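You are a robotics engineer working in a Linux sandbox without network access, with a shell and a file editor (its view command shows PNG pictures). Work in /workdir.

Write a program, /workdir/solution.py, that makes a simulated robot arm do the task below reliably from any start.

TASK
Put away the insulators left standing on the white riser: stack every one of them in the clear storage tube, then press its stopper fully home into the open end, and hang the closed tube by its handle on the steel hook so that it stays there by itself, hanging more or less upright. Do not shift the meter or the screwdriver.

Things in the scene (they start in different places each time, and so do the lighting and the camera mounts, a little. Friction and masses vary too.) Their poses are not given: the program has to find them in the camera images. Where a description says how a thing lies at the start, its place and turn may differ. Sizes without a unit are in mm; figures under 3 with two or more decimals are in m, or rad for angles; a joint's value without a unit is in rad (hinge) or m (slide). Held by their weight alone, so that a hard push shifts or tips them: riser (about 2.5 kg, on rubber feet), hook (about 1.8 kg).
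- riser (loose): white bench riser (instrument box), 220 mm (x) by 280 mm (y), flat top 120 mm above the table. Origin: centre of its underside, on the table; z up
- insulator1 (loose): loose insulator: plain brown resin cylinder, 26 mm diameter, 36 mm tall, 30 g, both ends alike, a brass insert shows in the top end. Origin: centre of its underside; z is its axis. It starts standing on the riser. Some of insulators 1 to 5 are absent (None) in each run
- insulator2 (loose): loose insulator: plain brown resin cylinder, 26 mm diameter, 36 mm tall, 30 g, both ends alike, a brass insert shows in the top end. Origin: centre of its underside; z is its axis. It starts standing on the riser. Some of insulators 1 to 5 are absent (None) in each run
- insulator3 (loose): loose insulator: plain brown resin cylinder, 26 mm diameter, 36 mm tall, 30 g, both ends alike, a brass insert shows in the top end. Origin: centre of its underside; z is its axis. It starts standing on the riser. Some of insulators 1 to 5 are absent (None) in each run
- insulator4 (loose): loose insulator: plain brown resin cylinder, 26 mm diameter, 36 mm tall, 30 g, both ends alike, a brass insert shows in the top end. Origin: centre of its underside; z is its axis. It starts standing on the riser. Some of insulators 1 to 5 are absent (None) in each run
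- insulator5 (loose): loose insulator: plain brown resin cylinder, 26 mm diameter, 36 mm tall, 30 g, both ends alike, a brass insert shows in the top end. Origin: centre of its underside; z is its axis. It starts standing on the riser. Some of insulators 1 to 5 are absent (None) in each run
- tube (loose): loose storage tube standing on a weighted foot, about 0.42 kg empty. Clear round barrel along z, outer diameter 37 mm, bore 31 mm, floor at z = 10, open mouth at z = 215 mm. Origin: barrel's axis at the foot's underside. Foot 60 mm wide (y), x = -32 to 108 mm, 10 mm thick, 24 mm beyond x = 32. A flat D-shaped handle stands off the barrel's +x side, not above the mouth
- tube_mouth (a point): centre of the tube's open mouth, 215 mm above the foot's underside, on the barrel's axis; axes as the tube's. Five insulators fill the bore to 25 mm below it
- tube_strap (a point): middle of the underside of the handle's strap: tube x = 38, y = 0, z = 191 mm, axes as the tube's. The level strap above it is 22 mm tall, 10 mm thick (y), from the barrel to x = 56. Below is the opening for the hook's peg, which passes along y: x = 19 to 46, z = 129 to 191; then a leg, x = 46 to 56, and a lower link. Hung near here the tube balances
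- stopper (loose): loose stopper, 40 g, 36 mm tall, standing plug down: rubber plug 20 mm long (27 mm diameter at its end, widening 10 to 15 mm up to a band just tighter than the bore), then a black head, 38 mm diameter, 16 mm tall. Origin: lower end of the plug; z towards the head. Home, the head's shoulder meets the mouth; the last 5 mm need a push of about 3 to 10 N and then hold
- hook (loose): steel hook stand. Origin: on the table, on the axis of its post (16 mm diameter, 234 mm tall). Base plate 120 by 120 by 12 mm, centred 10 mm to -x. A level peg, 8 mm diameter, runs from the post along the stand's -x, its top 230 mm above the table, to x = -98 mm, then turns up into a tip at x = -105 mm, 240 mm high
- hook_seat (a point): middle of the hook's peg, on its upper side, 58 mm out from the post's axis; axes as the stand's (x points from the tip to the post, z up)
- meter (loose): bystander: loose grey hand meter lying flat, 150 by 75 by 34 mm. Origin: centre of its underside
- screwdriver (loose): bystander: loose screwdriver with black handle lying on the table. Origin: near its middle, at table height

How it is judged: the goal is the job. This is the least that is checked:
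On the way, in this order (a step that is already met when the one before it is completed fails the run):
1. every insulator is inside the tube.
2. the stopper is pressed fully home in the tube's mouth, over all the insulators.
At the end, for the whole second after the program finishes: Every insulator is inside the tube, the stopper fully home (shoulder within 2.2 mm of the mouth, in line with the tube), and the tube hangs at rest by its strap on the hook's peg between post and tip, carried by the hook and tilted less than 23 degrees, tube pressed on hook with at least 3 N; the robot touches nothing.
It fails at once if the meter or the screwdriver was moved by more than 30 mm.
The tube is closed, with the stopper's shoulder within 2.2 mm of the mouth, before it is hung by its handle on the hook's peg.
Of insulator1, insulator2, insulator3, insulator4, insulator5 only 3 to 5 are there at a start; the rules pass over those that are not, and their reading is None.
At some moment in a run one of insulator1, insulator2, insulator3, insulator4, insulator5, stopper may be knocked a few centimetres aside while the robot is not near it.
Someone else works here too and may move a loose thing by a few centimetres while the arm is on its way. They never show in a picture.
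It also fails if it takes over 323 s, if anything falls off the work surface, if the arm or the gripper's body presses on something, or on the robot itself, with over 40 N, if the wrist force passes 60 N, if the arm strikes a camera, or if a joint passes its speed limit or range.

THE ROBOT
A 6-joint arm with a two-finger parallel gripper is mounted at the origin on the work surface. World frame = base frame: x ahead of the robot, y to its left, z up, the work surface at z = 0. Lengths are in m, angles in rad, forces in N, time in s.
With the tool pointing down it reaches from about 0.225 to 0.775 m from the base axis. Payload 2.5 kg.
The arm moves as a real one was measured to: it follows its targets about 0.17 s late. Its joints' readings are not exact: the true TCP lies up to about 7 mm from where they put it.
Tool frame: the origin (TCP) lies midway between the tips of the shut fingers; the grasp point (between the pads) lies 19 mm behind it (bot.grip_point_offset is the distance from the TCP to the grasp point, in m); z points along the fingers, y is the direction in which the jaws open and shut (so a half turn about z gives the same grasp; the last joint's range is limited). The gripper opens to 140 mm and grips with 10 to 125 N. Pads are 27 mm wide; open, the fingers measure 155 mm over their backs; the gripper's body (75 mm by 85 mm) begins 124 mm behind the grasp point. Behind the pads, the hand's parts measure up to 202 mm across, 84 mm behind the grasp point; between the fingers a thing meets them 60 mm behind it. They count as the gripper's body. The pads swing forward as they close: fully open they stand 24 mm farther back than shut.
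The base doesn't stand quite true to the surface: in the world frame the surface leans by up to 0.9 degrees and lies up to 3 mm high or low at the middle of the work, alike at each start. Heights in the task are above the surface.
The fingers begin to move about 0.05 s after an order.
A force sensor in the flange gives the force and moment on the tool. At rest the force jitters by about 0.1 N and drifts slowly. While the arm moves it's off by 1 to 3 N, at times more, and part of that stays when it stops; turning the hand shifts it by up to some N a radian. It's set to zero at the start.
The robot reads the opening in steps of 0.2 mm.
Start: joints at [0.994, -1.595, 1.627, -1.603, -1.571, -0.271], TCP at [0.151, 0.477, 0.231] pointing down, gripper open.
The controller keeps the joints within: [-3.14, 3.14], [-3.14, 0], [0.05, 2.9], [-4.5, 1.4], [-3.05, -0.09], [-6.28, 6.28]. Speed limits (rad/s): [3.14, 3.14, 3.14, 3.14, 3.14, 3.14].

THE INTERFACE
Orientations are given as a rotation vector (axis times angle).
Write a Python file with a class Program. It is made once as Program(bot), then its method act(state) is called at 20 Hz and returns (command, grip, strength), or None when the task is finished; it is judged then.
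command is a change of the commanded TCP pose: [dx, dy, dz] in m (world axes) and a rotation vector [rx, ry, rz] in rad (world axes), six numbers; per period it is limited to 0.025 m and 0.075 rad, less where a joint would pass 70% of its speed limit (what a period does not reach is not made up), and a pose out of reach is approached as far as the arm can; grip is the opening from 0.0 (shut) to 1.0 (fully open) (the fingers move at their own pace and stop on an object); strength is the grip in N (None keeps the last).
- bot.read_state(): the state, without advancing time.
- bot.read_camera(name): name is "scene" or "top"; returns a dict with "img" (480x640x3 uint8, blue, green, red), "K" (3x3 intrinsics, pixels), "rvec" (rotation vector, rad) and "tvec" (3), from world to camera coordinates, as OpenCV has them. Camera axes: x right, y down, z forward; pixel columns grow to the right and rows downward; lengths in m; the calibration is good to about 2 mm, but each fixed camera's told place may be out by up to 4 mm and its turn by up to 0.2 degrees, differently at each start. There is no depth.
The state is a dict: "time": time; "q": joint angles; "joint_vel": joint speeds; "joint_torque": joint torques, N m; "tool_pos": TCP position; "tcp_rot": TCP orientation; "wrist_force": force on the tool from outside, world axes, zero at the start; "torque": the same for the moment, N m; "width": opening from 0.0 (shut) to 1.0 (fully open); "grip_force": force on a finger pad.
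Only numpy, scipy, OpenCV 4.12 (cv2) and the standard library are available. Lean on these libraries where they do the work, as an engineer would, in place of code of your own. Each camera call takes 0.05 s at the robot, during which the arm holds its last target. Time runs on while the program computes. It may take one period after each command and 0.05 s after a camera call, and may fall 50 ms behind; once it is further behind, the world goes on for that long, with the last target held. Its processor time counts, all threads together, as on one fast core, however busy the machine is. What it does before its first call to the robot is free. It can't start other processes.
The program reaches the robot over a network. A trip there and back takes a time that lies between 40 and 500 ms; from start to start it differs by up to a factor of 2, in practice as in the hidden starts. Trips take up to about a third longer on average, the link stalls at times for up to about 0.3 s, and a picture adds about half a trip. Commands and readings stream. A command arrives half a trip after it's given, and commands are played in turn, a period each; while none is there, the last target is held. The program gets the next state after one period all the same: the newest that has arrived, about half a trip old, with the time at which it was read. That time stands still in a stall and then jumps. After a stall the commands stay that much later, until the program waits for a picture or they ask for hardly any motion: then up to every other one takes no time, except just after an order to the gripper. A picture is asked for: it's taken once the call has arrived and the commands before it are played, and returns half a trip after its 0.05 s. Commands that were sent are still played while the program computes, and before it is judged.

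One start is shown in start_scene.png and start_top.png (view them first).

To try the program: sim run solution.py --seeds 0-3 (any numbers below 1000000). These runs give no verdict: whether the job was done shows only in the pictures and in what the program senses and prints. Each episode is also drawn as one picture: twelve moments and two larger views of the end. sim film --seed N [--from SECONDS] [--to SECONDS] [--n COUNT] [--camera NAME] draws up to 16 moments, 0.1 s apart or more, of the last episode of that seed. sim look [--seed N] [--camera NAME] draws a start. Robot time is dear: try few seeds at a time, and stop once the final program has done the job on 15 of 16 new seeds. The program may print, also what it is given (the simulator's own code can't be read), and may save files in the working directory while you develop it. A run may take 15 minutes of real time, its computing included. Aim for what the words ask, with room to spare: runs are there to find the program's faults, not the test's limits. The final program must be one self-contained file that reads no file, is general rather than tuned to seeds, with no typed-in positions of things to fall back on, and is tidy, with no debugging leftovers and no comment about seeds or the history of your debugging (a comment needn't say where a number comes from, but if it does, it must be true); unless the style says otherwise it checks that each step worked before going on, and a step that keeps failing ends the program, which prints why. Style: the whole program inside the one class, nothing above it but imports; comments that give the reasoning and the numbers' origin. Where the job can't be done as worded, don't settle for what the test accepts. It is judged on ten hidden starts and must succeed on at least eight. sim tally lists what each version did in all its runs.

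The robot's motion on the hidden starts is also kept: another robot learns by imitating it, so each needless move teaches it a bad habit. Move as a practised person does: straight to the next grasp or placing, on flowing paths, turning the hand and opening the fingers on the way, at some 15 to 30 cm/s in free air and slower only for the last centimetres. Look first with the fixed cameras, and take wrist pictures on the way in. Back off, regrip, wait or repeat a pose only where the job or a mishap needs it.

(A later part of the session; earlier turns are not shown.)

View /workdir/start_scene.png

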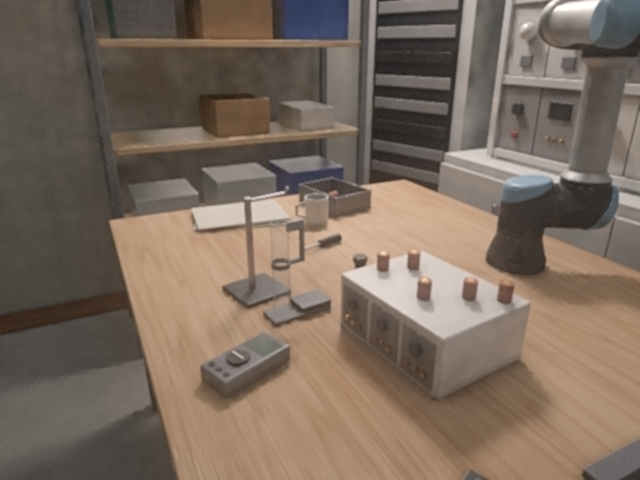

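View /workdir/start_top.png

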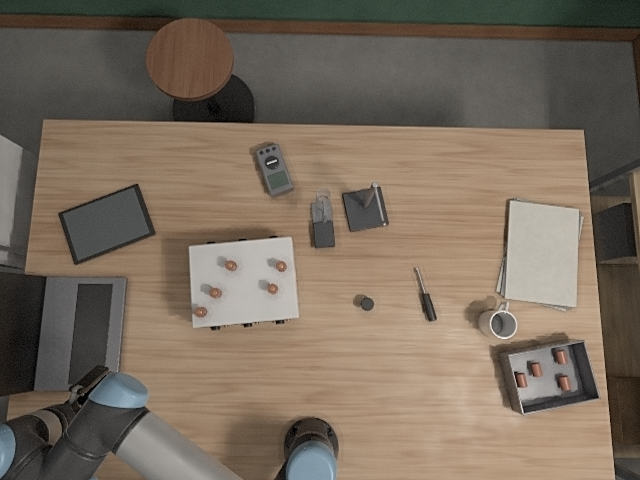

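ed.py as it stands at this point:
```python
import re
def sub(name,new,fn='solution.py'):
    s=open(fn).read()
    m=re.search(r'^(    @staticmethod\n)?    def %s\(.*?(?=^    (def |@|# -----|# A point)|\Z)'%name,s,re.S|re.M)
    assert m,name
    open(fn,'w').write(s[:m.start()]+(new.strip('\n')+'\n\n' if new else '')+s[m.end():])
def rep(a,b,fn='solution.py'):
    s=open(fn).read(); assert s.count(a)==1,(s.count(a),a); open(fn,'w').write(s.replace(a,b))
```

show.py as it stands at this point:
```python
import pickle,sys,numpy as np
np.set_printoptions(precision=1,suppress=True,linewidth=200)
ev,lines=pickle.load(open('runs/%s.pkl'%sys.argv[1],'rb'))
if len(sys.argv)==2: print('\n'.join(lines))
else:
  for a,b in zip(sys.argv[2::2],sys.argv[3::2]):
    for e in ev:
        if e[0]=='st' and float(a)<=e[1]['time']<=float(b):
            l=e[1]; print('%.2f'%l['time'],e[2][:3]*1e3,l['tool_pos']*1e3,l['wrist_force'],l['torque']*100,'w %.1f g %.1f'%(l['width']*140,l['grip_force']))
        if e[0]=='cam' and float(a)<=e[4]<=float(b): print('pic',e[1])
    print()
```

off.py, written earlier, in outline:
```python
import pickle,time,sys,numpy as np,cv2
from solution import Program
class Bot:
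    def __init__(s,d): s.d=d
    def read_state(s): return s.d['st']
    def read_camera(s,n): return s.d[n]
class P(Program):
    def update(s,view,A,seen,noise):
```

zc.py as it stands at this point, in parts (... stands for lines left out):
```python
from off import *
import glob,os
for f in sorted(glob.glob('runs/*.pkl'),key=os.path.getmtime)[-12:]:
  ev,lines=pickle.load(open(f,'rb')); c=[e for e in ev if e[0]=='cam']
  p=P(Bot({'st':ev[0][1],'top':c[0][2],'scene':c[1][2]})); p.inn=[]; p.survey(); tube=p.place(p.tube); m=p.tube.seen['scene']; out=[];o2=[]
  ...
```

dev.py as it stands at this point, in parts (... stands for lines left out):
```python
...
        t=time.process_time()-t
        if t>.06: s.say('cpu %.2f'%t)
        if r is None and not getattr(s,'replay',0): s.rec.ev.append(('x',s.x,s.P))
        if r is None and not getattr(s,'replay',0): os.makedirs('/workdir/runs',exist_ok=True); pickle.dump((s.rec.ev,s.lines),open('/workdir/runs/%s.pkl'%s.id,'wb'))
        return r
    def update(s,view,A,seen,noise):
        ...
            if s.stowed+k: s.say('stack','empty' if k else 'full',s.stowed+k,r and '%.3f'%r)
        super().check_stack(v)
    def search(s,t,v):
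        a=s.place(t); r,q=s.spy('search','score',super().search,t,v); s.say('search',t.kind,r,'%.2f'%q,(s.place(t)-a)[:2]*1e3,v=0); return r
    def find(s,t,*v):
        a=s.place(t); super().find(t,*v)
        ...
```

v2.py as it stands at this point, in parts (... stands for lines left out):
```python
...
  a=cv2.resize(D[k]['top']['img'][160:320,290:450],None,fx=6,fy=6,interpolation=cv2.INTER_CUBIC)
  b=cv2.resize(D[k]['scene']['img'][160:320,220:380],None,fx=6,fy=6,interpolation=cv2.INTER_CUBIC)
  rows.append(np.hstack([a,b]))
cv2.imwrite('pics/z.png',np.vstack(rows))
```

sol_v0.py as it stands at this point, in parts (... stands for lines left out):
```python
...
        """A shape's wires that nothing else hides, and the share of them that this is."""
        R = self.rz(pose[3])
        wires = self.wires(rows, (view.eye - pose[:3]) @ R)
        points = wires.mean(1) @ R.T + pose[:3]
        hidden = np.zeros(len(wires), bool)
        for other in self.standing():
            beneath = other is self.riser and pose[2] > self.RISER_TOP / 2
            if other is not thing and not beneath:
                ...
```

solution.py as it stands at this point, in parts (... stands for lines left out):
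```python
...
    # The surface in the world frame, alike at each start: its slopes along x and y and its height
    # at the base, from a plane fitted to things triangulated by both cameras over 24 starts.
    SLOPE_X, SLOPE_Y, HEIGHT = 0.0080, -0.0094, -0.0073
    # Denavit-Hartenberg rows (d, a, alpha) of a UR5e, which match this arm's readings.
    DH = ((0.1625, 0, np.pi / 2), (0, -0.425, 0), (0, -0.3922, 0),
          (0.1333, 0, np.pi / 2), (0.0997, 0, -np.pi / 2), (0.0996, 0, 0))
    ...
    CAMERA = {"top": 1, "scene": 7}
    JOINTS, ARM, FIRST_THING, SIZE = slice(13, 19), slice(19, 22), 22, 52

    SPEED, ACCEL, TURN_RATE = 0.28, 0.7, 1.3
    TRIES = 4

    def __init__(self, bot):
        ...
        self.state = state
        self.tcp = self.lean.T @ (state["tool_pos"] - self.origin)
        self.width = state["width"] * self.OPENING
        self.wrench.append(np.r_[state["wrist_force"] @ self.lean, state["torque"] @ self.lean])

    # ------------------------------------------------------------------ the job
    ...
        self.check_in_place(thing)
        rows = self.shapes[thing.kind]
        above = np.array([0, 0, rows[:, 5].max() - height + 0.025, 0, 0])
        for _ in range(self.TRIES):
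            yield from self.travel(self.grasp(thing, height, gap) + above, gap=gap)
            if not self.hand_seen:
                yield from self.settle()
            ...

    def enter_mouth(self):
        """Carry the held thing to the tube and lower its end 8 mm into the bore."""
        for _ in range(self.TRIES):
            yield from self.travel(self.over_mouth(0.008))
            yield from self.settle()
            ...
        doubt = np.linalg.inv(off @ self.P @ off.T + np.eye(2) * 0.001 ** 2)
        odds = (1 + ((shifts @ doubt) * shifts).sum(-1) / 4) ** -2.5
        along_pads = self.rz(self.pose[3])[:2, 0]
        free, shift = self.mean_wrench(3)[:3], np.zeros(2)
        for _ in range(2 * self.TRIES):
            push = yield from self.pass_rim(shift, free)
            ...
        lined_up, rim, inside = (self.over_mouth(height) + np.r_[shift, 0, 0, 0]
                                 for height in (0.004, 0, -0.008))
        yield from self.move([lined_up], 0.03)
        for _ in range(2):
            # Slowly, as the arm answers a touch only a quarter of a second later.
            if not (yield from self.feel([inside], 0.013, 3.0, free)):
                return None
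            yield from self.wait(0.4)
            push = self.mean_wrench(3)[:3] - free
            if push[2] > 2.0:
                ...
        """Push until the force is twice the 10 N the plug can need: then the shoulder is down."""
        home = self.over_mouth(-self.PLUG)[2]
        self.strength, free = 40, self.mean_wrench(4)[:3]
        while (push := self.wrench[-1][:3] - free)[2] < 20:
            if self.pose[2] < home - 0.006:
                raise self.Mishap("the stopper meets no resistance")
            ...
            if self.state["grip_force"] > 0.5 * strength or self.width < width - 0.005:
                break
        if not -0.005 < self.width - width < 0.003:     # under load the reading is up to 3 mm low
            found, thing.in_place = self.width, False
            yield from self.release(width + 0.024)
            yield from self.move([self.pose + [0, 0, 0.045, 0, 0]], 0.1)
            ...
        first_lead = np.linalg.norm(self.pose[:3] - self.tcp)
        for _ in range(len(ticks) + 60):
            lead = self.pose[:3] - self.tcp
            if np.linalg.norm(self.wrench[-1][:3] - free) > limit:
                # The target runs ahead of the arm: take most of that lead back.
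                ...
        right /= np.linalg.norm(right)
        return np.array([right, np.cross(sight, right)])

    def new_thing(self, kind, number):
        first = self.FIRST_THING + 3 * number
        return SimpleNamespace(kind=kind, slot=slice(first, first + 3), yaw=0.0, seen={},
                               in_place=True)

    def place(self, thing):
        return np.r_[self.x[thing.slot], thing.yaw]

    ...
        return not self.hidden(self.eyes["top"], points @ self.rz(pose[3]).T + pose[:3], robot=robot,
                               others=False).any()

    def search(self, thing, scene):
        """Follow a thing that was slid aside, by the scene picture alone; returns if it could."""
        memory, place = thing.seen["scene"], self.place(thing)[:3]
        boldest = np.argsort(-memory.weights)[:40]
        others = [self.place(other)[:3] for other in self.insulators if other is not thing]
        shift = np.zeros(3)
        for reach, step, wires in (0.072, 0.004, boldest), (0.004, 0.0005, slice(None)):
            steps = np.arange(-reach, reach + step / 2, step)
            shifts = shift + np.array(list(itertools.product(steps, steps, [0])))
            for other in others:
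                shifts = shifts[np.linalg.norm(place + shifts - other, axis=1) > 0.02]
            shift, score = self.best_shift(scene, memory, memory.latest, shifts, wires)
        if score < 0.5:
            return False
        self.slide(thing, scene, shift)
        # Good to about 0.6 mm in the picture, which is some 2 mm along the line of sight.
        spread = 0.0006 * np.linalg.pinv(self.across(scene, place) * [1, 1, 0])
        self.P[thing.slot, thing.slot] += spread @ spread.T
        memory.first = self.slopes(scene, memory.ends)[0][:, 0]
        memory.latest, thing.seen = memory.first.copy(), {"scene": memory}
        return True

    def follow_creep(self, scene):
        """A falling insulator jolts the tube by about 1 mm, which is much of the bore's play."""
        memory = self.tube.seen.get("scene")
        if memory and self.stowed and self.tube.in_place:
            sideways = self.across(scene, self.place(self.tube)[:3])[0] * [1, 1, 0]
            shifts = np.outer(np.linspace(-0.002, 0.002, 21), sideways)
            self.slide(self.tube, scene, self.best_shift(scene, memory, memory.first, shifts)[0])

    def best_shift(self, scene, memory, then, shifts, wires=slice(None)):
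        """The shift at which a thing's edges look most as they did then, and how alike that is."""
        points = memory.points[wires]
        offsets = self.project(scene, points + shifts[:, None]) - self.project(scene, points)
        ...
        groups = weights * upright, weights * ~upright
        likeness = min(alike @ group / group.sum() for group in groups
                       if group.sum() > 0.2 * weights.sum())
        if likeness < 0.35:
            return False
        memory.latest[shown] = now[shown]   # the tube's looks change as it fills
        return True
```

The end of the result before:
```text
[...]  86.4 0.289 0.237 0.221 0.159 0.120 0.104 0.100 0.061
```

```bash
cd /workdir && cat > e16.py <<'EOF'
from ed import *
sub('search','''
    def search(self, thing, scene):
        """Follow a thing that was slid aside, by the scene picture alone; returns if it could."""
        shift = self.slid(thing, scene)
        if shift is None:
            return False
        self.slide(thing, scene, shift)
        # Good to about 0.6 mm in the picture, which is some 2 mm along the line of sight.
        spread = 0.0006 * np.linalg.pinv(self.across(scene, self.place(thing)[:3]) * [1, 1, 0])
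        self.P[thing.slot, thing.slot] += spread @ spread.T
        memory = thing.seen["scene"]
        memory.first = self.slopes(scene, memory.ends)[0][:, 0]
        memory.latest, thing.seen = memory.first.copy(), {"scene": memory}
        return True

    def slid(self, thing, scene):
        """The level shift, of up to 7 cm, at which a thing shows again; None if it doesn't."""
        memory, place = thing.seen["scene"], self.place(thing)[:3]
        boldest = np.argsort(-memory.weights)[:40]
        others = [self.place(other)[:3] for other in self.insulators if other is not thing]
        shift = np.zeros(3)
        for reach, step, wires in (0.072, 0.004, boldest), (0.004, 0.0005, slice(None)):
            steps = np.arange(-reach, reach + step / 2, step)
            shifts = shift + np.array(list(itertools.product(steps, steps, [0])))
            for other in others:
                shifts = shifts[np.linalg.norm(place + shifts - other, axis=1) > 0.02]
            shift, score = self.best_shift(scene, memory, memory.latest, shifts, wires)
        self.dbg = score
        return shift if score > 0.5 else None
''')
rep("for _ in range(2):\n            # Slowly","for _ in range(self.TRIES):\n            # Slowly")
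EOF
python3 e16.py; python3 show.py 454052 | grep stopper; cat > zl.py <<'EOF'
from off import *
import glob,os,copy
def like(p,t,v):
    box={}
    def tr(fr,ev,arg):
        if ev=='return' and 'likeness' in fr.f_locals: box['v']=fr.f_locals['likeness']
    sys.setprofile(tr); p.unmoved(t,v); sys.setprofile(None); return box.get('v',np.nan)
np.set_printoptions(precision=2,suppress=True,linewidth=200)
for f in sorted(glob.glob('runs/*.pkl'),key=os.path.getmtime)[-16:]:
  ev,lines=pickle.load(open(f,'rb')); c=[e for e in ev if e[0]=='cam']
  p=P(Bot({'st':ev[0][1],'top':c[0][2],'scene':c[1][2]})); p.inn=[]; p.survey(); tube=p.place(p.tube); out=[];k=0;fk=None
  for e in c[2:]:
    if e[1]!='scene': continue
    if e[3][2]<.1: break
    p.bot.d['scene']=e[2]; v=p.picture('scene'); p.width=.026; p.robot=p.robot_spheres(e[3]); k+=1
    if k==1:
        fk=[]
        for a in np.arange(24)*np.pi/12:
            keep=copy.deepcopy(p.tube.seen),p.x.copy(); p.slide(p.tube,v,.013*np.r_[np.cos(a),np.sin(a),0]); fk.append(like(p,p.tube,v)); p.tube.seen,p.x=keep
    sh=p.slid(p.tube,v); l=like(p,p.tube,v)
    out.append('%.2f(%s %.2f)'%(l,'-' if sh is None else '%.0f'%(1e3*np.linalg.norm(sh)),p.dbg))
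    if sh is not None and np.linalg.norm(sh)>.008: p.search(p.tube,v)
  print(f[5:11],'fake max %.2f'%np.nanmax(fk),' '.join(out[:12]))
EOF
python3 zl.py
```

```text
0.00 unmoved stopper top None
45.27 unmoved stopper scene None
48.86 unmoved stopper scene None
50.90 FAKE stopper [-25. -20.  -0.]
52.54 unmoved stopper scene None
58.72 find stopper [-21.4 -24.5] 0.0
60.71 unmoved stopper scene None
63.62 grip stopper w 36.1 [ 0.  0. 25.] yaw [60.2  0. ] face 60
67.33 rim stopper shift [0. 0.] sd [0.6 1.5] push [-0.7  2.3 11.2]
69.36 rim stopper shift [2. 3.] sd [0.6 1.5] push None
307064 fake max 0.47 0.83(1 0.88) 0.68(1 0.79) 0.66(1 0.73) 0.66(1 0.77) 0.66(1 0.74) 0.62(1 0.72) 0.62(2 0.73) 0.60(0 0.72)
235581 fake max 0.30 0.94(0 0.78) 0.92(0 0.94) 0.03(18 0.83) 0.86(0 0.91) 0.82(1 0.88) 0.87(0 0.91) 0.84(0 0.84) 0.87(0 0.91) 0.71(0 0.71) 0.87(0 0.90) 0.61(0 0.74) 0.82(0 0.88)
322348 fake max 0.34 0.93(1 0.94) 0.87(1 0.88) 0.95(0 0.92) 0.82(1 0.86) 0.87(1 0.89) 0.92(1 0.90) 0.80(1 0.71) 0.81(1 0.85) 0.93(0 0.90) 0.76(0 0.82) 0.87(0 0.88) 0.92(0 0.90)
747576 fake max 0.41 0.96(0 0.96) 0.14(22 0.74) 0.91(0 0.92) 0.91(0 0.93) 0.93(0 0.93) 0.83(1 0.87) 0.90(0 0.92) 0.94(0 0.94) 0.88(0 0.90) 0.90(0 0.92) 0.93(0 0.93)
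693959 fake max 0.34 0.86(1 0.67) 0.85(0 0.87) 0.89(1 0.89) nan(2 0.68) 0.88(1 0.90) 0.88(1 0.89) 0.83(1 0.75) 0.86(0 0.88) 0.91(1 0.90)
944085 fake max 0.33 0.96(0 0.96) 0.94(0 0.94) 0.91(0 0.92) 0.76(1 0.83) 0.87(0 0.89) 0.89(0 0.90) 0.81(0 0.84) 0.89(0 0.90) 0.89(0 0.89) 0.79(0 0.80) 0.87(0 0.88) 0.90(0 0.89)
988090 fake max 0.28 0.79(0 0.83) 0.70(0 0.78) 0.96(0 0.96) 0.74(1 0.78) 0.73(1 0.79) 0.95(0 0.95) 0.77(1 0.81) 0.76(0 0.82) 0.94(0 0.94)
999752 fake max 0.40 0.95(0 0.95) 0.18(14 0.82) 0.93(0 0.94) 0.94(0 0.94) 0.88(0 0.76) 0.91(0 0.92) 0.94(0 0.94) 0.89(0 0.91) 0.90(1 0.92) 0.93(0 0.93) 0.88(0 0.90) 0.90(1 0.93)
988043 fake max 0.55 0.72(1 0.80) 0.71(1 0.78) 0.88(0 0.88) nan(2 0.56) 0.76(1 0.79) 0.87(0 0.89) 0.86(0 0.88) 0.94(0 0.94) 0.93(0 0.94) 0.89(0 0.90) 0.69(1 0.72) 0.67(1 0.76)
059331 fake max nan nan(2 0.52) 0.93(0 0.94) 0.93(0 0.91) 0.83(1 0.87) 0.88(1 0.89) 0.93(0 0.92) 0.78(1 0.72) 0.86(0 0.88) 0.93(0 0.91) 0.80(0 0.84) 0.90(0 0.91) 0.92(0 0.90)
474300 fake max 0.42 0.77(0 0.77) 0.88(0 0.89) 0.95(0 0.94) 0.74(1 0.79) 0.81(2 0.84) 0.93(0 0.93) 0.77(1 0.80) 0.79(2 0.83) 0.93(0 0.93)
704688 fake max 0.06 nan(- 0.45) 0.81(0 0.88) 0.83(1 0.84) 0.65(6 0.75) 0.67(0 0.75) 0.90(0 0.86) 0.86(2 0.76) 0.84(1 0.85) 0.86(0 0.84) 0.61(2 0.77) 0.62(1 0.75) 0.89(0 0.87)
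518170 fake max 0.46 0.85(0 0.86) 0.88(0 0.88) 0.95(0 0.95) nan(- 0.40) 0.75(2 0.88) 0.88(0 0.93) nan(1 0.57) 0.82(0 0.88) 0.89(0 0.93) 0.75(1 0.73) 0.79(1 0.85) 0.86(0 0.92)
476421 fake max 0.52 0.95(0 0.96) 0.81(0 0.85) 0.83(0 0.91) 0.70(1 0.79) 0.81(1 0.85) 0.83(0 0.89) 0.72(1 0.79) 0.78(0 0.83) 0.84(0 0.90)
454052 fake max 0.52 0.86(0 0.90) 0.47(16 0.83) 0.88(0 0.89) 0.89(0 0.89) 0.87(0 0.89) 0.88(0 0.88) 0.89(0 0.90) 0.88(0 0.89) 0.87(0 0.87) 0.87(0 0.87) 0.83(0 0.84) 0.82(0 0.84)
500084 fake max nan nan(- 0.47) 0.84(0 0.87) 0.90(0 0.89) 0.77(1 0.76) 0.91(1 0.74) 0.83(1 0.85) 0.88(0 0.88) 0.44(- 0.47) 0.60(4 0.63) 0.66(0 0.52) 0.76(0 0.78) 0.86(0 0.89)
/workdir/zl.py:23: RuntimeWarning: All-NaN axis encountered
  print(f[5:11],'fake max %.2f'%np.nanmax(fk),' '.join(out[:12]))
```

```bash
cd /workdir && cat > e17.py <<'EOF'
from ed import *
rep("        self.dbg = score\n","")
rep('''        if likeness < 0.35:
            return False
''','''        if likeness < 0.35:
            return False
        # Slid along its foot's long edges, the tube may keep half its looks.
        if likeness < 0.65 and thing is self.tube and view.name == "scene":
            shift = self.slid(thing, view)
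            if shift is not None and np.linalg.norm(shift) > 0.008:
                return False
''')
rep("r,q=s.spy('search','score',super().search,t,v)","r,q=s.spy('slid','score',super().search,t,v)",'dev.py')
EOF
python3 e17.py; awk 'length>100{print FNR": "$0}' solution.py; python3 -m pyflakes solution.py; for n in $(grep -o "def [a-z_]*" solution.py | cut -c5-); do c=$(grep -c "\b$n\b" solution.py); [ $c -lt 2 ] && echo unused $n; done; for n in $(grep -o "self\.[A-Za-z_]*" solution.py | sort -u| cut -c6-); do c=$(grep -c "\b$n\b" solution.py); [ $c -lt 2 ] && echo once $n; done
cat > mp.py <<'EOF'
import pickle,sys,numpy as np,cv2
try:
    import matplotlib; matplotlib.use('Agg'); import matplotlib.pyplot as plt
except Exception as e: print(e); sys.exit()
fig,ax=plt.subplots(len(sys.argv)-1,3,figsize=(22,5*(len(sys.argv)-1)),gridspec_kw=dict(width_ratios=[3,1,1]),squeeze=False)
for a,r in zip(ax,sys.argv[1:]):
    ev,_=pickle.load(open('runs/%s.pkl'%r,'rb')); S=[e for e in ev if e[0]=='st']
    T=np.array([e[1]['time'] for e in S]); X=np.array([e[1]['tool_pos'] for e in S]); w=np.array([e[1]['width'] for e in S])
    k=np.r_[True,np.diff(T)>0]; T,X,w=T[k],X[k],w[k]
    a[0].plot(T[1:],np.linalg.norm(np.diff(X,axis=0),axis=1)/np.diff(T)); a[0].plot(T,X[:,2]); a[0].plot(T,w*.14); a[1].plot(X[:,1],X[:,0],'.-',ms=2); a[2].plot(X[:,1],X[:,2],'.-',ms=2); a[0].grid()
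plt.tight_layout(); plt.savefig('pics/z.png',dpi=80)
EOF
python3 mp.py 704688 474300
```

View /workdir/pics/z.png

```text
137:         """Draw in towards the base until the cameras have a clear view, and find everything again."""
140:         spots = [np.r_[self.rz(bearing + turn) @ [0.27, 0, 0.27], self.pose[3:]] for turn in (0, 0.4, 0.8)]
142:                  if all(self.in_top_view(thing, self.robot_spheres(spot)) for thing in self.standing()))
295:             yield self.command(self.pose + np.r_[0.0008 * push[:2].clip(-3, 3), -speed, 0, 0] * self.DT)
329:         hung = np.r_[self.hand_point(self.pose, self.grip_offset) @ self.x, self.pose[3] + self.tube.turn]
502:             raise self.Mishap("the fingers closed to %.0f mm on the %s" % (1000 * found, thing.kind))
533:                           back + z0, back + z1, 0, 1) for y0, y1, z0, z1 in parts for side in (-1, 1)])
552:             rows += [(x, y, 0.012, 0.013) for x in np.linspace(-0.023, 0.099, 6) for y in (-0.021, 0.021)]
638:         return uniform_filter1d(np.vstack([poses, poses[-1]]), 3, axis=0, mode="nearest", origin=-1)[:-1]
667:             if np.linalg.norm((self.wrench[-1] - self.wrench[0])[:3]) > 12 and i >= self.wrench.maxlen:
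676:         options = [([self.pose[:3] + [0, 0, up], goal[:3] + [0, 0, down]], goal, radius, (0.1, 0.85))
687:         return [[h for h in (0.015, 0.06) if z + h < level] + [level - z + h for h in (0.015, 0.04, 0.08)]
726:                 rows = np.vstack([rows, self.shapes["stopper"][0] + np.array([0, 0, 0, 0, 1, 1, 0, 0])
926:         hidden = self.hidden(view.eye, wires.mean(1) @ R.T + pose[:3], thing, self.robot if robot else None)
938:         spots = (spots[:, :, None] + normal[:, None] * np.array(offsets)[:, None]).astype(np.float32)
945:         """Edge strength; it saturates, so that many faint edges (the barrel's) outvote a bold one."""
946:         across, along = (np.linalg.norm(slope, axis=2) for slope in self.slopes(view, ends, offsets))
966:             rates = np.array([((self.outline(view, wires, pose + axis) - ends).mean(1) * normal).sum(1)
1010:         axes = np.vstack([np.c_[self.across(view, pose[:3]), [0, 0]] * 0.001, [0, 0, 0, 0.02]])[:2 + turns]
1022:             pose = pose + np.linalg.lstsq(basis * w[:, None], misfit * w, rcond=None)[0][:len(axes)] @ axes
1033:         reach = np.clip(3 * np.sqrt(np.diag(H @ self.P @ H.T).max()), 0.004, 0.014 if thing is self.riser else 0.007)
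1044:         """Measure the held thing. The pads are fitted with it, lest their edges pass for its own."""
1064:             self.update(top, self.point(thing), pose[:3], {"riser": 0.002, "insulator": 0.0005}.get(thing.kind, 0.0009))
1081:         noise = {"insulator": (0.0005, 0.0008), "tube": (0.0005, 0.0012)}.get(thing.kind, (0.0012, 0.0025))
1082:         pose = self.sight(scene, self.shapes[thing.kind], self.point(thing), thing.yaw, noise, thing)
1094:                   if self.stands(thing) and (thing.in_place is False or not self.unmoved(thing, top))]
1125:             pose = min(spots, key=lambda spot: np.linalg.norm(spot - self.place(thing)), default=None)
1158:             out = np.linalg.norm((np.abs(grid @ self.rz(angle)[:2, :2]) - half).clip(0), axis=-1) - radius
1161:         scores = fftconvolve(np.float32([mask]), np.float32(kernels), axes=(1, 2))[:, size:-size, size:-size]
1166:             poses.append(np.array([self.AREA[0] + column * cell, self.AREA[2] + row * cell, 0, angle]))
1209:         mask = np.maximum(self.not_wood(plan), ((0.65 - light / np.median(light)) / 0.15).clip(0, 1))
1251:         for thing in [self.riser] + [thing for thing in (target, *others) if thing is not self.riser]:
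1272:         return not self.hidden(self.eyes["top"], points @ self.rz(pose[3]).T + pose[:3], robot=robot,
1331:         return ((then * now).sum(-1) / (np.maximum((then ** 2).sum(-1), (now ** 2).sum(-1)) + 1)).clip(0)
unused __init__
unused act
No module named 'matplotlib'
```

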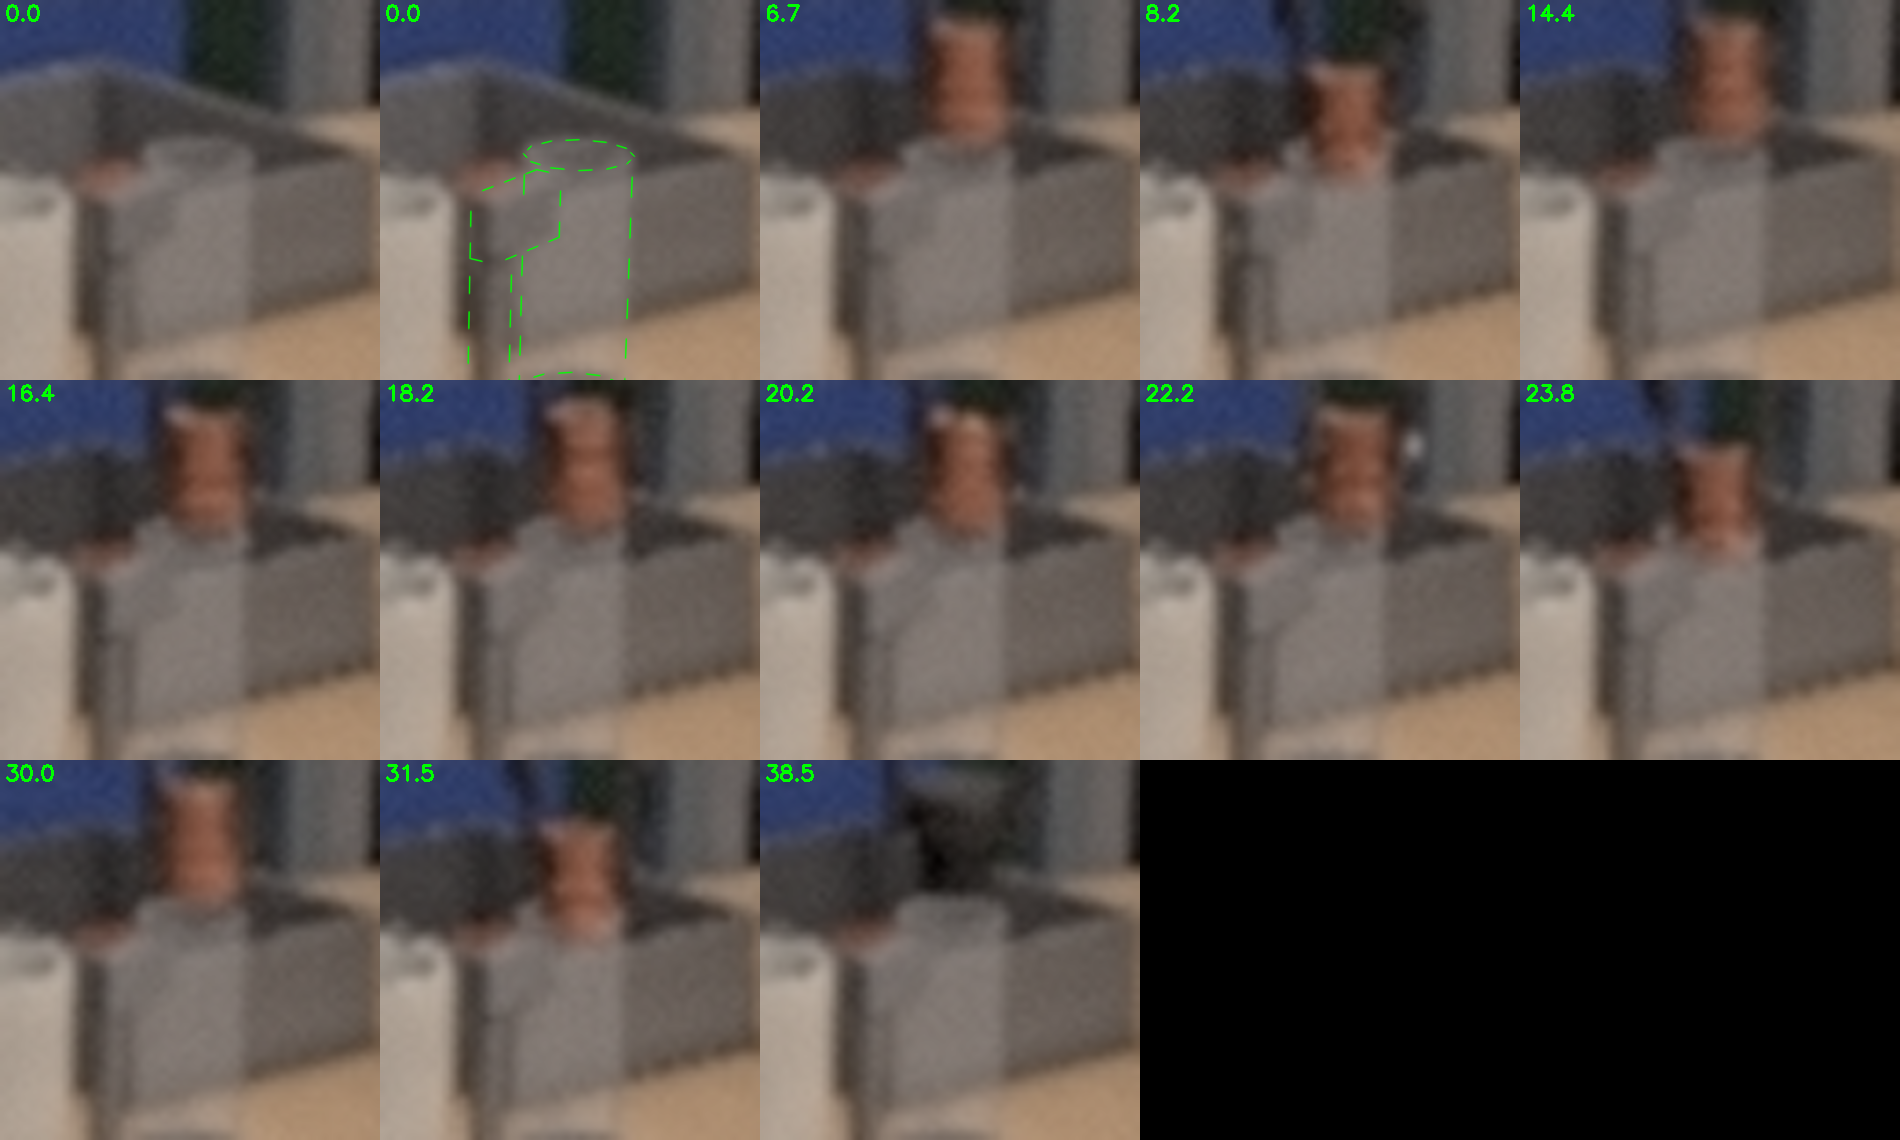

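```bash
cd /workdir && cat > mp.py <<'EOF'
import pickle,sys,numpy as np,cv2
rows=[]
for r in sys.argv[1:]:
    ev,_=pickle.load(open('runs/%s.pkl'%r,'rb')); S=[e for e in ev if e[0]=='st']
    T=np.array([e[1]['time'] for e in S]); X=np.array([e[1]['tool_pos'] for e in S]); w=np.array([e[1]['width'] for e in S])
    k=np.r_[True,np.diff(T)>0]; T,X,w=T[k],X[k],w[k]; im=np.full((760,1500,3),255,np.uint8)
    pl=lambda x,y,c: cv2.polylines(im,[np.int32(np.c_[x,y])],False,c,1,cv2.LINE_AA)
    for t in range(0,60,5): pl([t*28]*2,[0,360],(220,)*3)
    for y in 0,.1,.2,.3: pl([0,1500],[350-y*900]*2,(220,)*3)
    v=np.linalg.norm(np.diff(X,axis=0),axis=1)/np.diff(T)
    pl(T[1:]*28,350-v*900,(255,0,0)); pl(T*28,350-X[:,2]*900,(0,0,255)); pl(T*28,350-w*126,(0,160,0))
    pl(420-X[:,1]*700,900-X[:,0]*700,(0,0,0)); pl(1150-X[:,1]*700,740-X[:,2]*1000,(0,0,0)); rows.append(im)
cv2.imwrite('pics/z.png',np.vstack(rows))
EOF
python3 mp.py 704688 474300
```

View /workdir/pics/z.png

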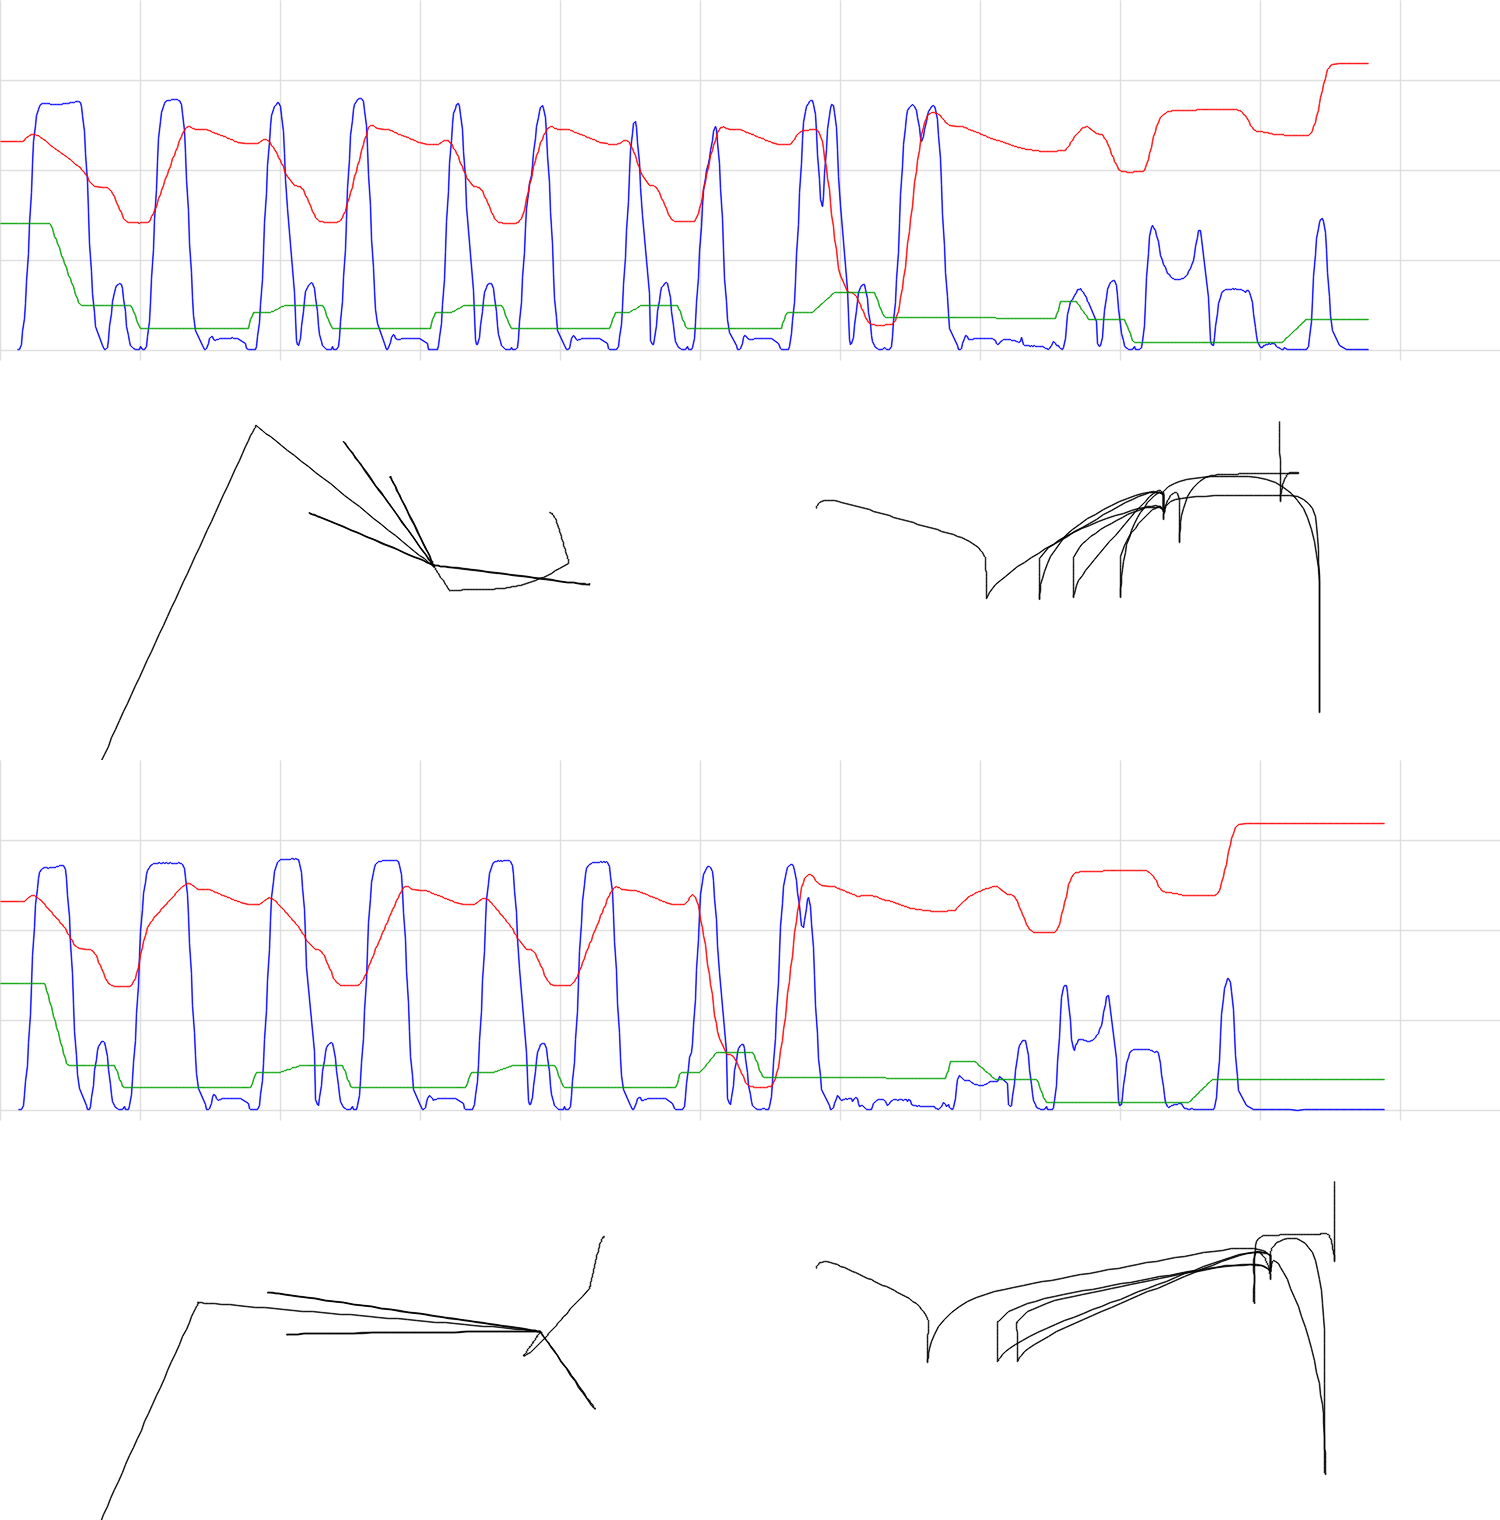

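```bash
cd /workdir && cat > e18.py <<'EOF'
from ed import *
R=[
('''"""Draw in towards the base until the cameras have a clear view, and find everything again."""''','''"""Draw in towards the base until the cameras have a clear view, and survey again."""'''),
('''        spots = [np.r_[self.rz(bearing + turn) @ [0.27, 0, 0.27], self.pose[3:]] for turn in (0, 0.4, 0.8)]
        clear = (spot for spot in spots
                 if all(self.in_top_view(thing, self.robot_spheres(spot)) for thing in self.standing()))
''','''        spots = [np.r_[self.rz(bearing + turn) @ [0.27, 0, 0.27], self.pose[3:]]
                 for turn in (0, 0.4, 0.8)]
        clear = (spot for spot in spots if all(
            self.in_top_view(thing, self.robot_spheres(spot)) for thing in self.standing()))
'''),
('''            yield self.command(self.pose + np.r_[0.0008 * push[:2].clip(-3, 3), -speed, 0, 0] * self.DT)
''','''            velocity = np.r_[0.0008 * push[:2].clip(-3, 3), -speed, 0, 0]
            yield self.command(self.pose + velocity * self.DT)
'''),
('''        hung = np.r_[self.hand_point(self.pose, self.grip_offset) @ self.x, self.pose[3] + self.tube.turn]
''','''        hung = np.r_[self.hand_point(self.pose, self.grip_offset) @ self.x,
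                     self.pose[3] + self.tube.turn]
'''),
('''found, thing.in_place = self.width, False''','''found, thing.in_place = 1000 * self.width, False'''),
('''% (1000 * found, thing.kind))''','''% (found, thing.kind))'''),
('''                          back + z0, back + z1, 0, 1) for y0, y1, z0, z1 in parts for side in (-1, 1)])
''','''                          back + z0, back + z1, 0, 1)
                         for y0, y1, z0, z1 in parts for side in (-1, 1)])
'''),
('''            rows += [(x, y, 0.012, 0.013) for x in np.linspace(-0.023, 0.099, 6) for y in (-0.021, 0.021)]
''','''            rows += [(x, y, 0.012, 0.013)
                     for x in np.linspace(-0.023, 0.099, 6) for y in (-0.021, 0.021)]
'''),
('''        return uniform_filter1d(np.vstack([poses, poses[-1]]), 3, axis=0, mode="nearest", origin=-1)[:-1]
''','''        return uniform_filter1d(poses, 3, axis=0, mode="nearest", origin=-1)
'''),
('''            if np.linalg.norm((self.wrench[-1] - self.wrench[0])[:3]) > 12 and i >= self.wrench.maxlen:
''','''            jump = np.linalg.norm((self.wrench[-1] - self.wrench[0])[:3])
            if jump > 12 and i >= self.wrench.maxlen:
'''),
('''        options = [([self.pose[:3] + [0, 0, up], goal[:3] + [0, 0, down]], goal, radius, (0.1, 0.85))
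                   for up, down, radius in itertools.product(
                       *self.arc_heights(goal), (0.1, 0.03))]
''','''        options = [
            ([self.pose[:3] + [0, 0, up], goal[:3] + [0, 0, down]], goal, radius, (0.1, 0.85))
            for up, down, radius in itertools.product(*self.arc_heights(goal), (0.1, 0.03))]
'''),
('''        return [[h for h in (0.015, 0.06) if z + h < level] + [level - z + h for h in (0.015, 0.04, 0.08)]
                for z in (self.pose[2], goal[2])]
''','''        return [[h for h in (0.015, 0.06) if z + h < level]
                + [level - z + h for h in (0.015, 0.04, 0.08)] for z in (self.pose[2], goal[2])]
'''),
('''                rows = np.vstack([rows, self.shapes["stopper"][0] + np.array([0, 0, 0, 0, 1, 1, 0, 0])
                                  * (self.MOUTH - self.PLUG)])
''','''                rows = np.vstack([rows, self.shapes["stopper"][0]])
                rows[-1, 4:6] += self.MOUTH - self.PLUG
'''),
('''        hidden = self.hidden(view.eye, wires.mean(1) @ R.T + pose[:3], thing, self.robot if robot else None)
''','''        points = wires.mean(1) @ R.T + pose[:3]
        hidden = self.hidden(view.eye, points, thing, self.robot if robot else None)
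'''),
('''        spots = (spots[:, :, None] + normal[:, None] * np.array(offsets)[:, None]).astype(np.float32)
''','''        spots = np.float32(spots[:, :, None] + normal[:, None] * np.array(offsets)[:, None])
'''),
('''"""Edge strength; it saturates, so that many faint edges (the barrel's) outvote a bold one."""''','''"""Edge strength; it saturates, so that the barrel's faint edges outvote one bold edge."""'''),
('''        across, along = (np.linalg.norm(slope, axis=2) for slope in self.slopes(view, ends, offsets))
''','''        across, along = np.linalg.norm(self.slopes(view, ends, offsets), axis=-1)
'''),
('''            rates = np.array([((self.outline(view, wires, pose + axis) - ends).mean(1) * normal).sum(1)
                               for axis in axes])
''','''            moved = np.array([self.outline(view, wires, pose + axis) for axis in axes])
            rates = ((moved - ends).mean(2) * normal).sum(2)
'''),
('''        axes = np.vstack([np.c_[self.across(view, pose[:3]), [0, 0]] * 0.001, [0, 0, 0, 0.02]])[:2 + turns]
''','''        axes = np.c_[self.across(view, pose[:3]), [0, 0]] * 0.001
        if turns:
            axes = np.vstack([axes, [0, 0, 0, 0.02]])
'''),
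('''            pose = pose + np.linalg.lstsq(basis * w[:, None], misfit * w, rcond=None)[0][:len(axes)] @ axes
''','''            step = np.linalg.lstsq(basis * w[:, None], misfit * w, rcond=None)[0]
            pose = pose + step[:len(axes)] @ axes
'''),
('''        reach = np.clip(3 * np.sqrt(np.diag(H @ self.P @ H.T).max()), 0.004, 0.014 if thing is self.riser else 0.007)
''','''        doubt = np.sqrt(np.diag(H @ self.P @ H.T).max())
        reach = np.clip(3 * doubt, 0.004, 0.014 if thing is self.riser else 0.007)
'''),
('''"""Measure the held thing. The pads are fitted with it, lest their edges pass for its own."""''','''"""Measure the held thing. The pads are fitted too, lest their edges pass for its own."""'''),
('''            self.update(top, self.point(thing), pose[:3], {"riser": 0.002, "insulator": 0.0005}.get(thing.kind, 0.0009))
''','''            noise = {"riser": 0.002, "insulator": 0.0005}.get(thing.kind, 0.0009)
            self.update(top, self.point(thing), pose[:3], noise)
'''),
('''        noise = {"insulator": (0.0005, 0.0008), "tube": (0.0005, 0.0012)}.get(thing.kind, (0.0012, 0.0025))
        pose = self.sight(scene, self.shapes[thing.kind], self.point(thing), thing.yaw, noise, thing)
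''','''        noises = {"insulator": (0.0005, 0.0008), "tube": (0.0005, 0.0012)}
        pose = self.sight(scene, self.shapes[thing.kind], self.point(thing), thing.yaw,
                          noises.get(thing.kind, (0.0012, 0.0025)), thing)
'''),
('''                  if self.stands(thing) and (thing.in_place is False or not self.unmoved(thing, top))]
''','''                  if self.stands(thing)
                  and (thing.in_place is False or not self.unmoved(thing, top))]
'''),
('''            pose = min(spots, key=lambda spot: np.linalg.norm(spot - self.place(thing)), default=None)
''','''            before = self.place(thing)
            pose = min(spots, key=lambda spot: np.linalg.norm(spot - before), default=None)
'''),
('''            out = np.linalg.norm((np.abs(grid @ self.rz(angle)[:2, :2]) - half).clip(0), axis=-1) - radius
''','''            beyond = (np.abs(grid @ self.rz(angle)[:2, :2]) - half).clip(0)
            out = np.linalg.norm(beyond, axis=-1) - radius
'''),
('''        scores = fftconvolve(np.float32([mask]), np.float32(kernels), axes=(1, 2))[:, size:-size, size:-size]
''','''        scores = fftconvolve(np.float32([mask]), np.float32(kernels), axes=(1, 2))
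        scores = scores[:, size:-size, size:-size]
'''),
('''np.array([self.AREA[0] + column * cell, self.AREA[2] + row * cell, 0, angle])''','''np.r_[self.AREA[0] + column * cell, self.AREA[2] + row * cell, 0, angle]'''),
('''        mask = np.maximum(self.not_wood(plan), ((0.65 - light / np.median(light)) / 0.15).clip(0, 1))
''','''        dark = ((0.65 - light / np.median(light)) / 0.15).clip(0, 1)
        mask = np.maximum(self.not_wood(plan), dark)
'''),
('''        for thing in [self.riser] + [thing for thing in (target, *others) if thing is not self.riser]:
''','''        for thing in self.riser, target, *others:
'''),
('''        return not self.hidden(self.eyes["top"], points @ self.rz(pose[3]).T + pose[:3], robot=robot,
                               others=False).any()
''','''        points = points @ self.rz(pose[3]).T + pose[:3]
        return not self.hidden(self.eyes["top"], points, robot=robot, others=False).any()
'''),
('''        return ((then * now).sum(-1) / (np.maximum((then ** 2).sum(-1), (now ** 2).sum(-1)) + 1)).clip(0)
''','''        larger = np.maximum((then ** 2).sum(-1), (now ** 2).sum(-1))
        return ((then * now).sum(-1) / (larger + 1)).clip(0)
'''),
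("of a UR5e, which match this arm's readings.","of a UR5e; they match this arm's readings to about 1 mm."),
('''    def new_thing(self, kind, number):
        first = self.FIRST_THING + 3 * number
        return SimpleNamespace(kind=kind, slot=slice(first, first + 3), yaw=0.0, seen={},
                               in_place=True)
''','''    def new_thing(self, kind, number):
        """`seen` is how it looks to each camera; `width` and `turn` are how it sits in the hand."""
        first = self.FIRST_THING + 3 * number
        return SimpleNamespace(kind=kind, slot=slice(first, first + 3), yaw=0.0, seen={},
                               in_place=True, width=None, turn=None)
'''),
('''    SPEED, ACCEL, TURN_RATE = 0.28, 0.7, 1.3
''','''    SPEED, ACCEL, TURN_RATE = 0.28, 0.7, 1.3    # in free air: m/s, m/s^2, rad/s
'''),
('''        """The shift at which a thing's edges look most as they did then, and how alike that is."""''','''        """The shift at which a thing's edges look most as they did then, and its score."""'''),
('''        if likeness < 0.35:
''','''        # Left alone, a thing nearly always keeps half or more; moved clear, next to nothing.
        if likeness < 0.35:
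'''),
('''        # Slid along its foot's long edges, the tube may keep half its looks.
''','''        # But the long tube, slid a little along the line of sight, may keep half too.
'''),
]
for a,b in R: rep(a,b)
# the moment is never used: keep forces only
s=open('solution.py').read()
s=s.replace('''np.r_[state["wrist_force"] @ self.lean, state["torque"] @ self.lean]''','''state["wrist_force"] @ self.lean''')
import re
s=re.sub(r'self\.mean_wrench\((\d)\)\[:3\]',r'self.mean_force(\1)',s).replace('mean_wrench','mean_force')
s=s.replace('self.wrench[-1][:3]','self.forces[-1]').replace('np.linalg.norm((self.wrench[-1] - self.wrench[0])[:3])','np.linalg.norm(self.forces[-1] - self.forces[0])').replace('self.wrench','self.forces')
open('solution.py','w').write(s)
EOF
cp solution.py sol_e17.py; python3 e18.py; awk 'length>100{print FNR": "$0}' solution.py; grep -n "force" solution.py; grep -n "register(" solution.py
python3 - <<'EOF'
import numpy as np
from scipy.ndimage import uniform_filter1d as u
p=np.random.rand(9,5); print(np.abs(u(np.vstack([p,p[-1]]),3,axis=0,mode="nearest",origin=-1)[:-1]-u(p,3,axis=0,mode="nearest",origin=-1)).max())
EOF
```

```text
19:    through that filter. The wrist force tells whether a thing went in, and which way it missed.
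90:        self.forces = deque(maxlen=12)
115:        self.forces.append(state["wrist_force"] @ self.lean)
223:        free, shift = self.mean_force(3), np.zeros(2)
276:            push = self.mean_force(3) - free
287:        """Push until the force is twice the 10 N the plug can need: then the shoulder is down."""
289:        self.strength, free = 40, self.mean_force(4)
290:        while (push := self.forces[-1] - free)[2] < 20:
499:            if self.state["grip_force"] > 0.5 * strength or self.width < width - 0.005:
602:    def mean_force(self, count):
603:        return np.mean(list(self.forces)[-count:], axis=0)
650:        """Move until the force differs from `free` by `limit`; returns whether it did."""
652:        free = self.mean_force(4) if free is None else free
656:            if np.linalg.norm(self.forces[-1] - free) > limit:
672:            jump = np.linalg.norm(self.forces[-1] - self.forces[0])
673:            if jump > 12 and i >= self.forces.maxlen:
674:                yield from self.move([ticks[i - self.forces.maxlen]], self.SPEED)
1064:    def register(self, thing, pose, top=None):
1126:            self.register(thing, spot, top)
1148:        self.register(thing, pose, top)
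0.0
```

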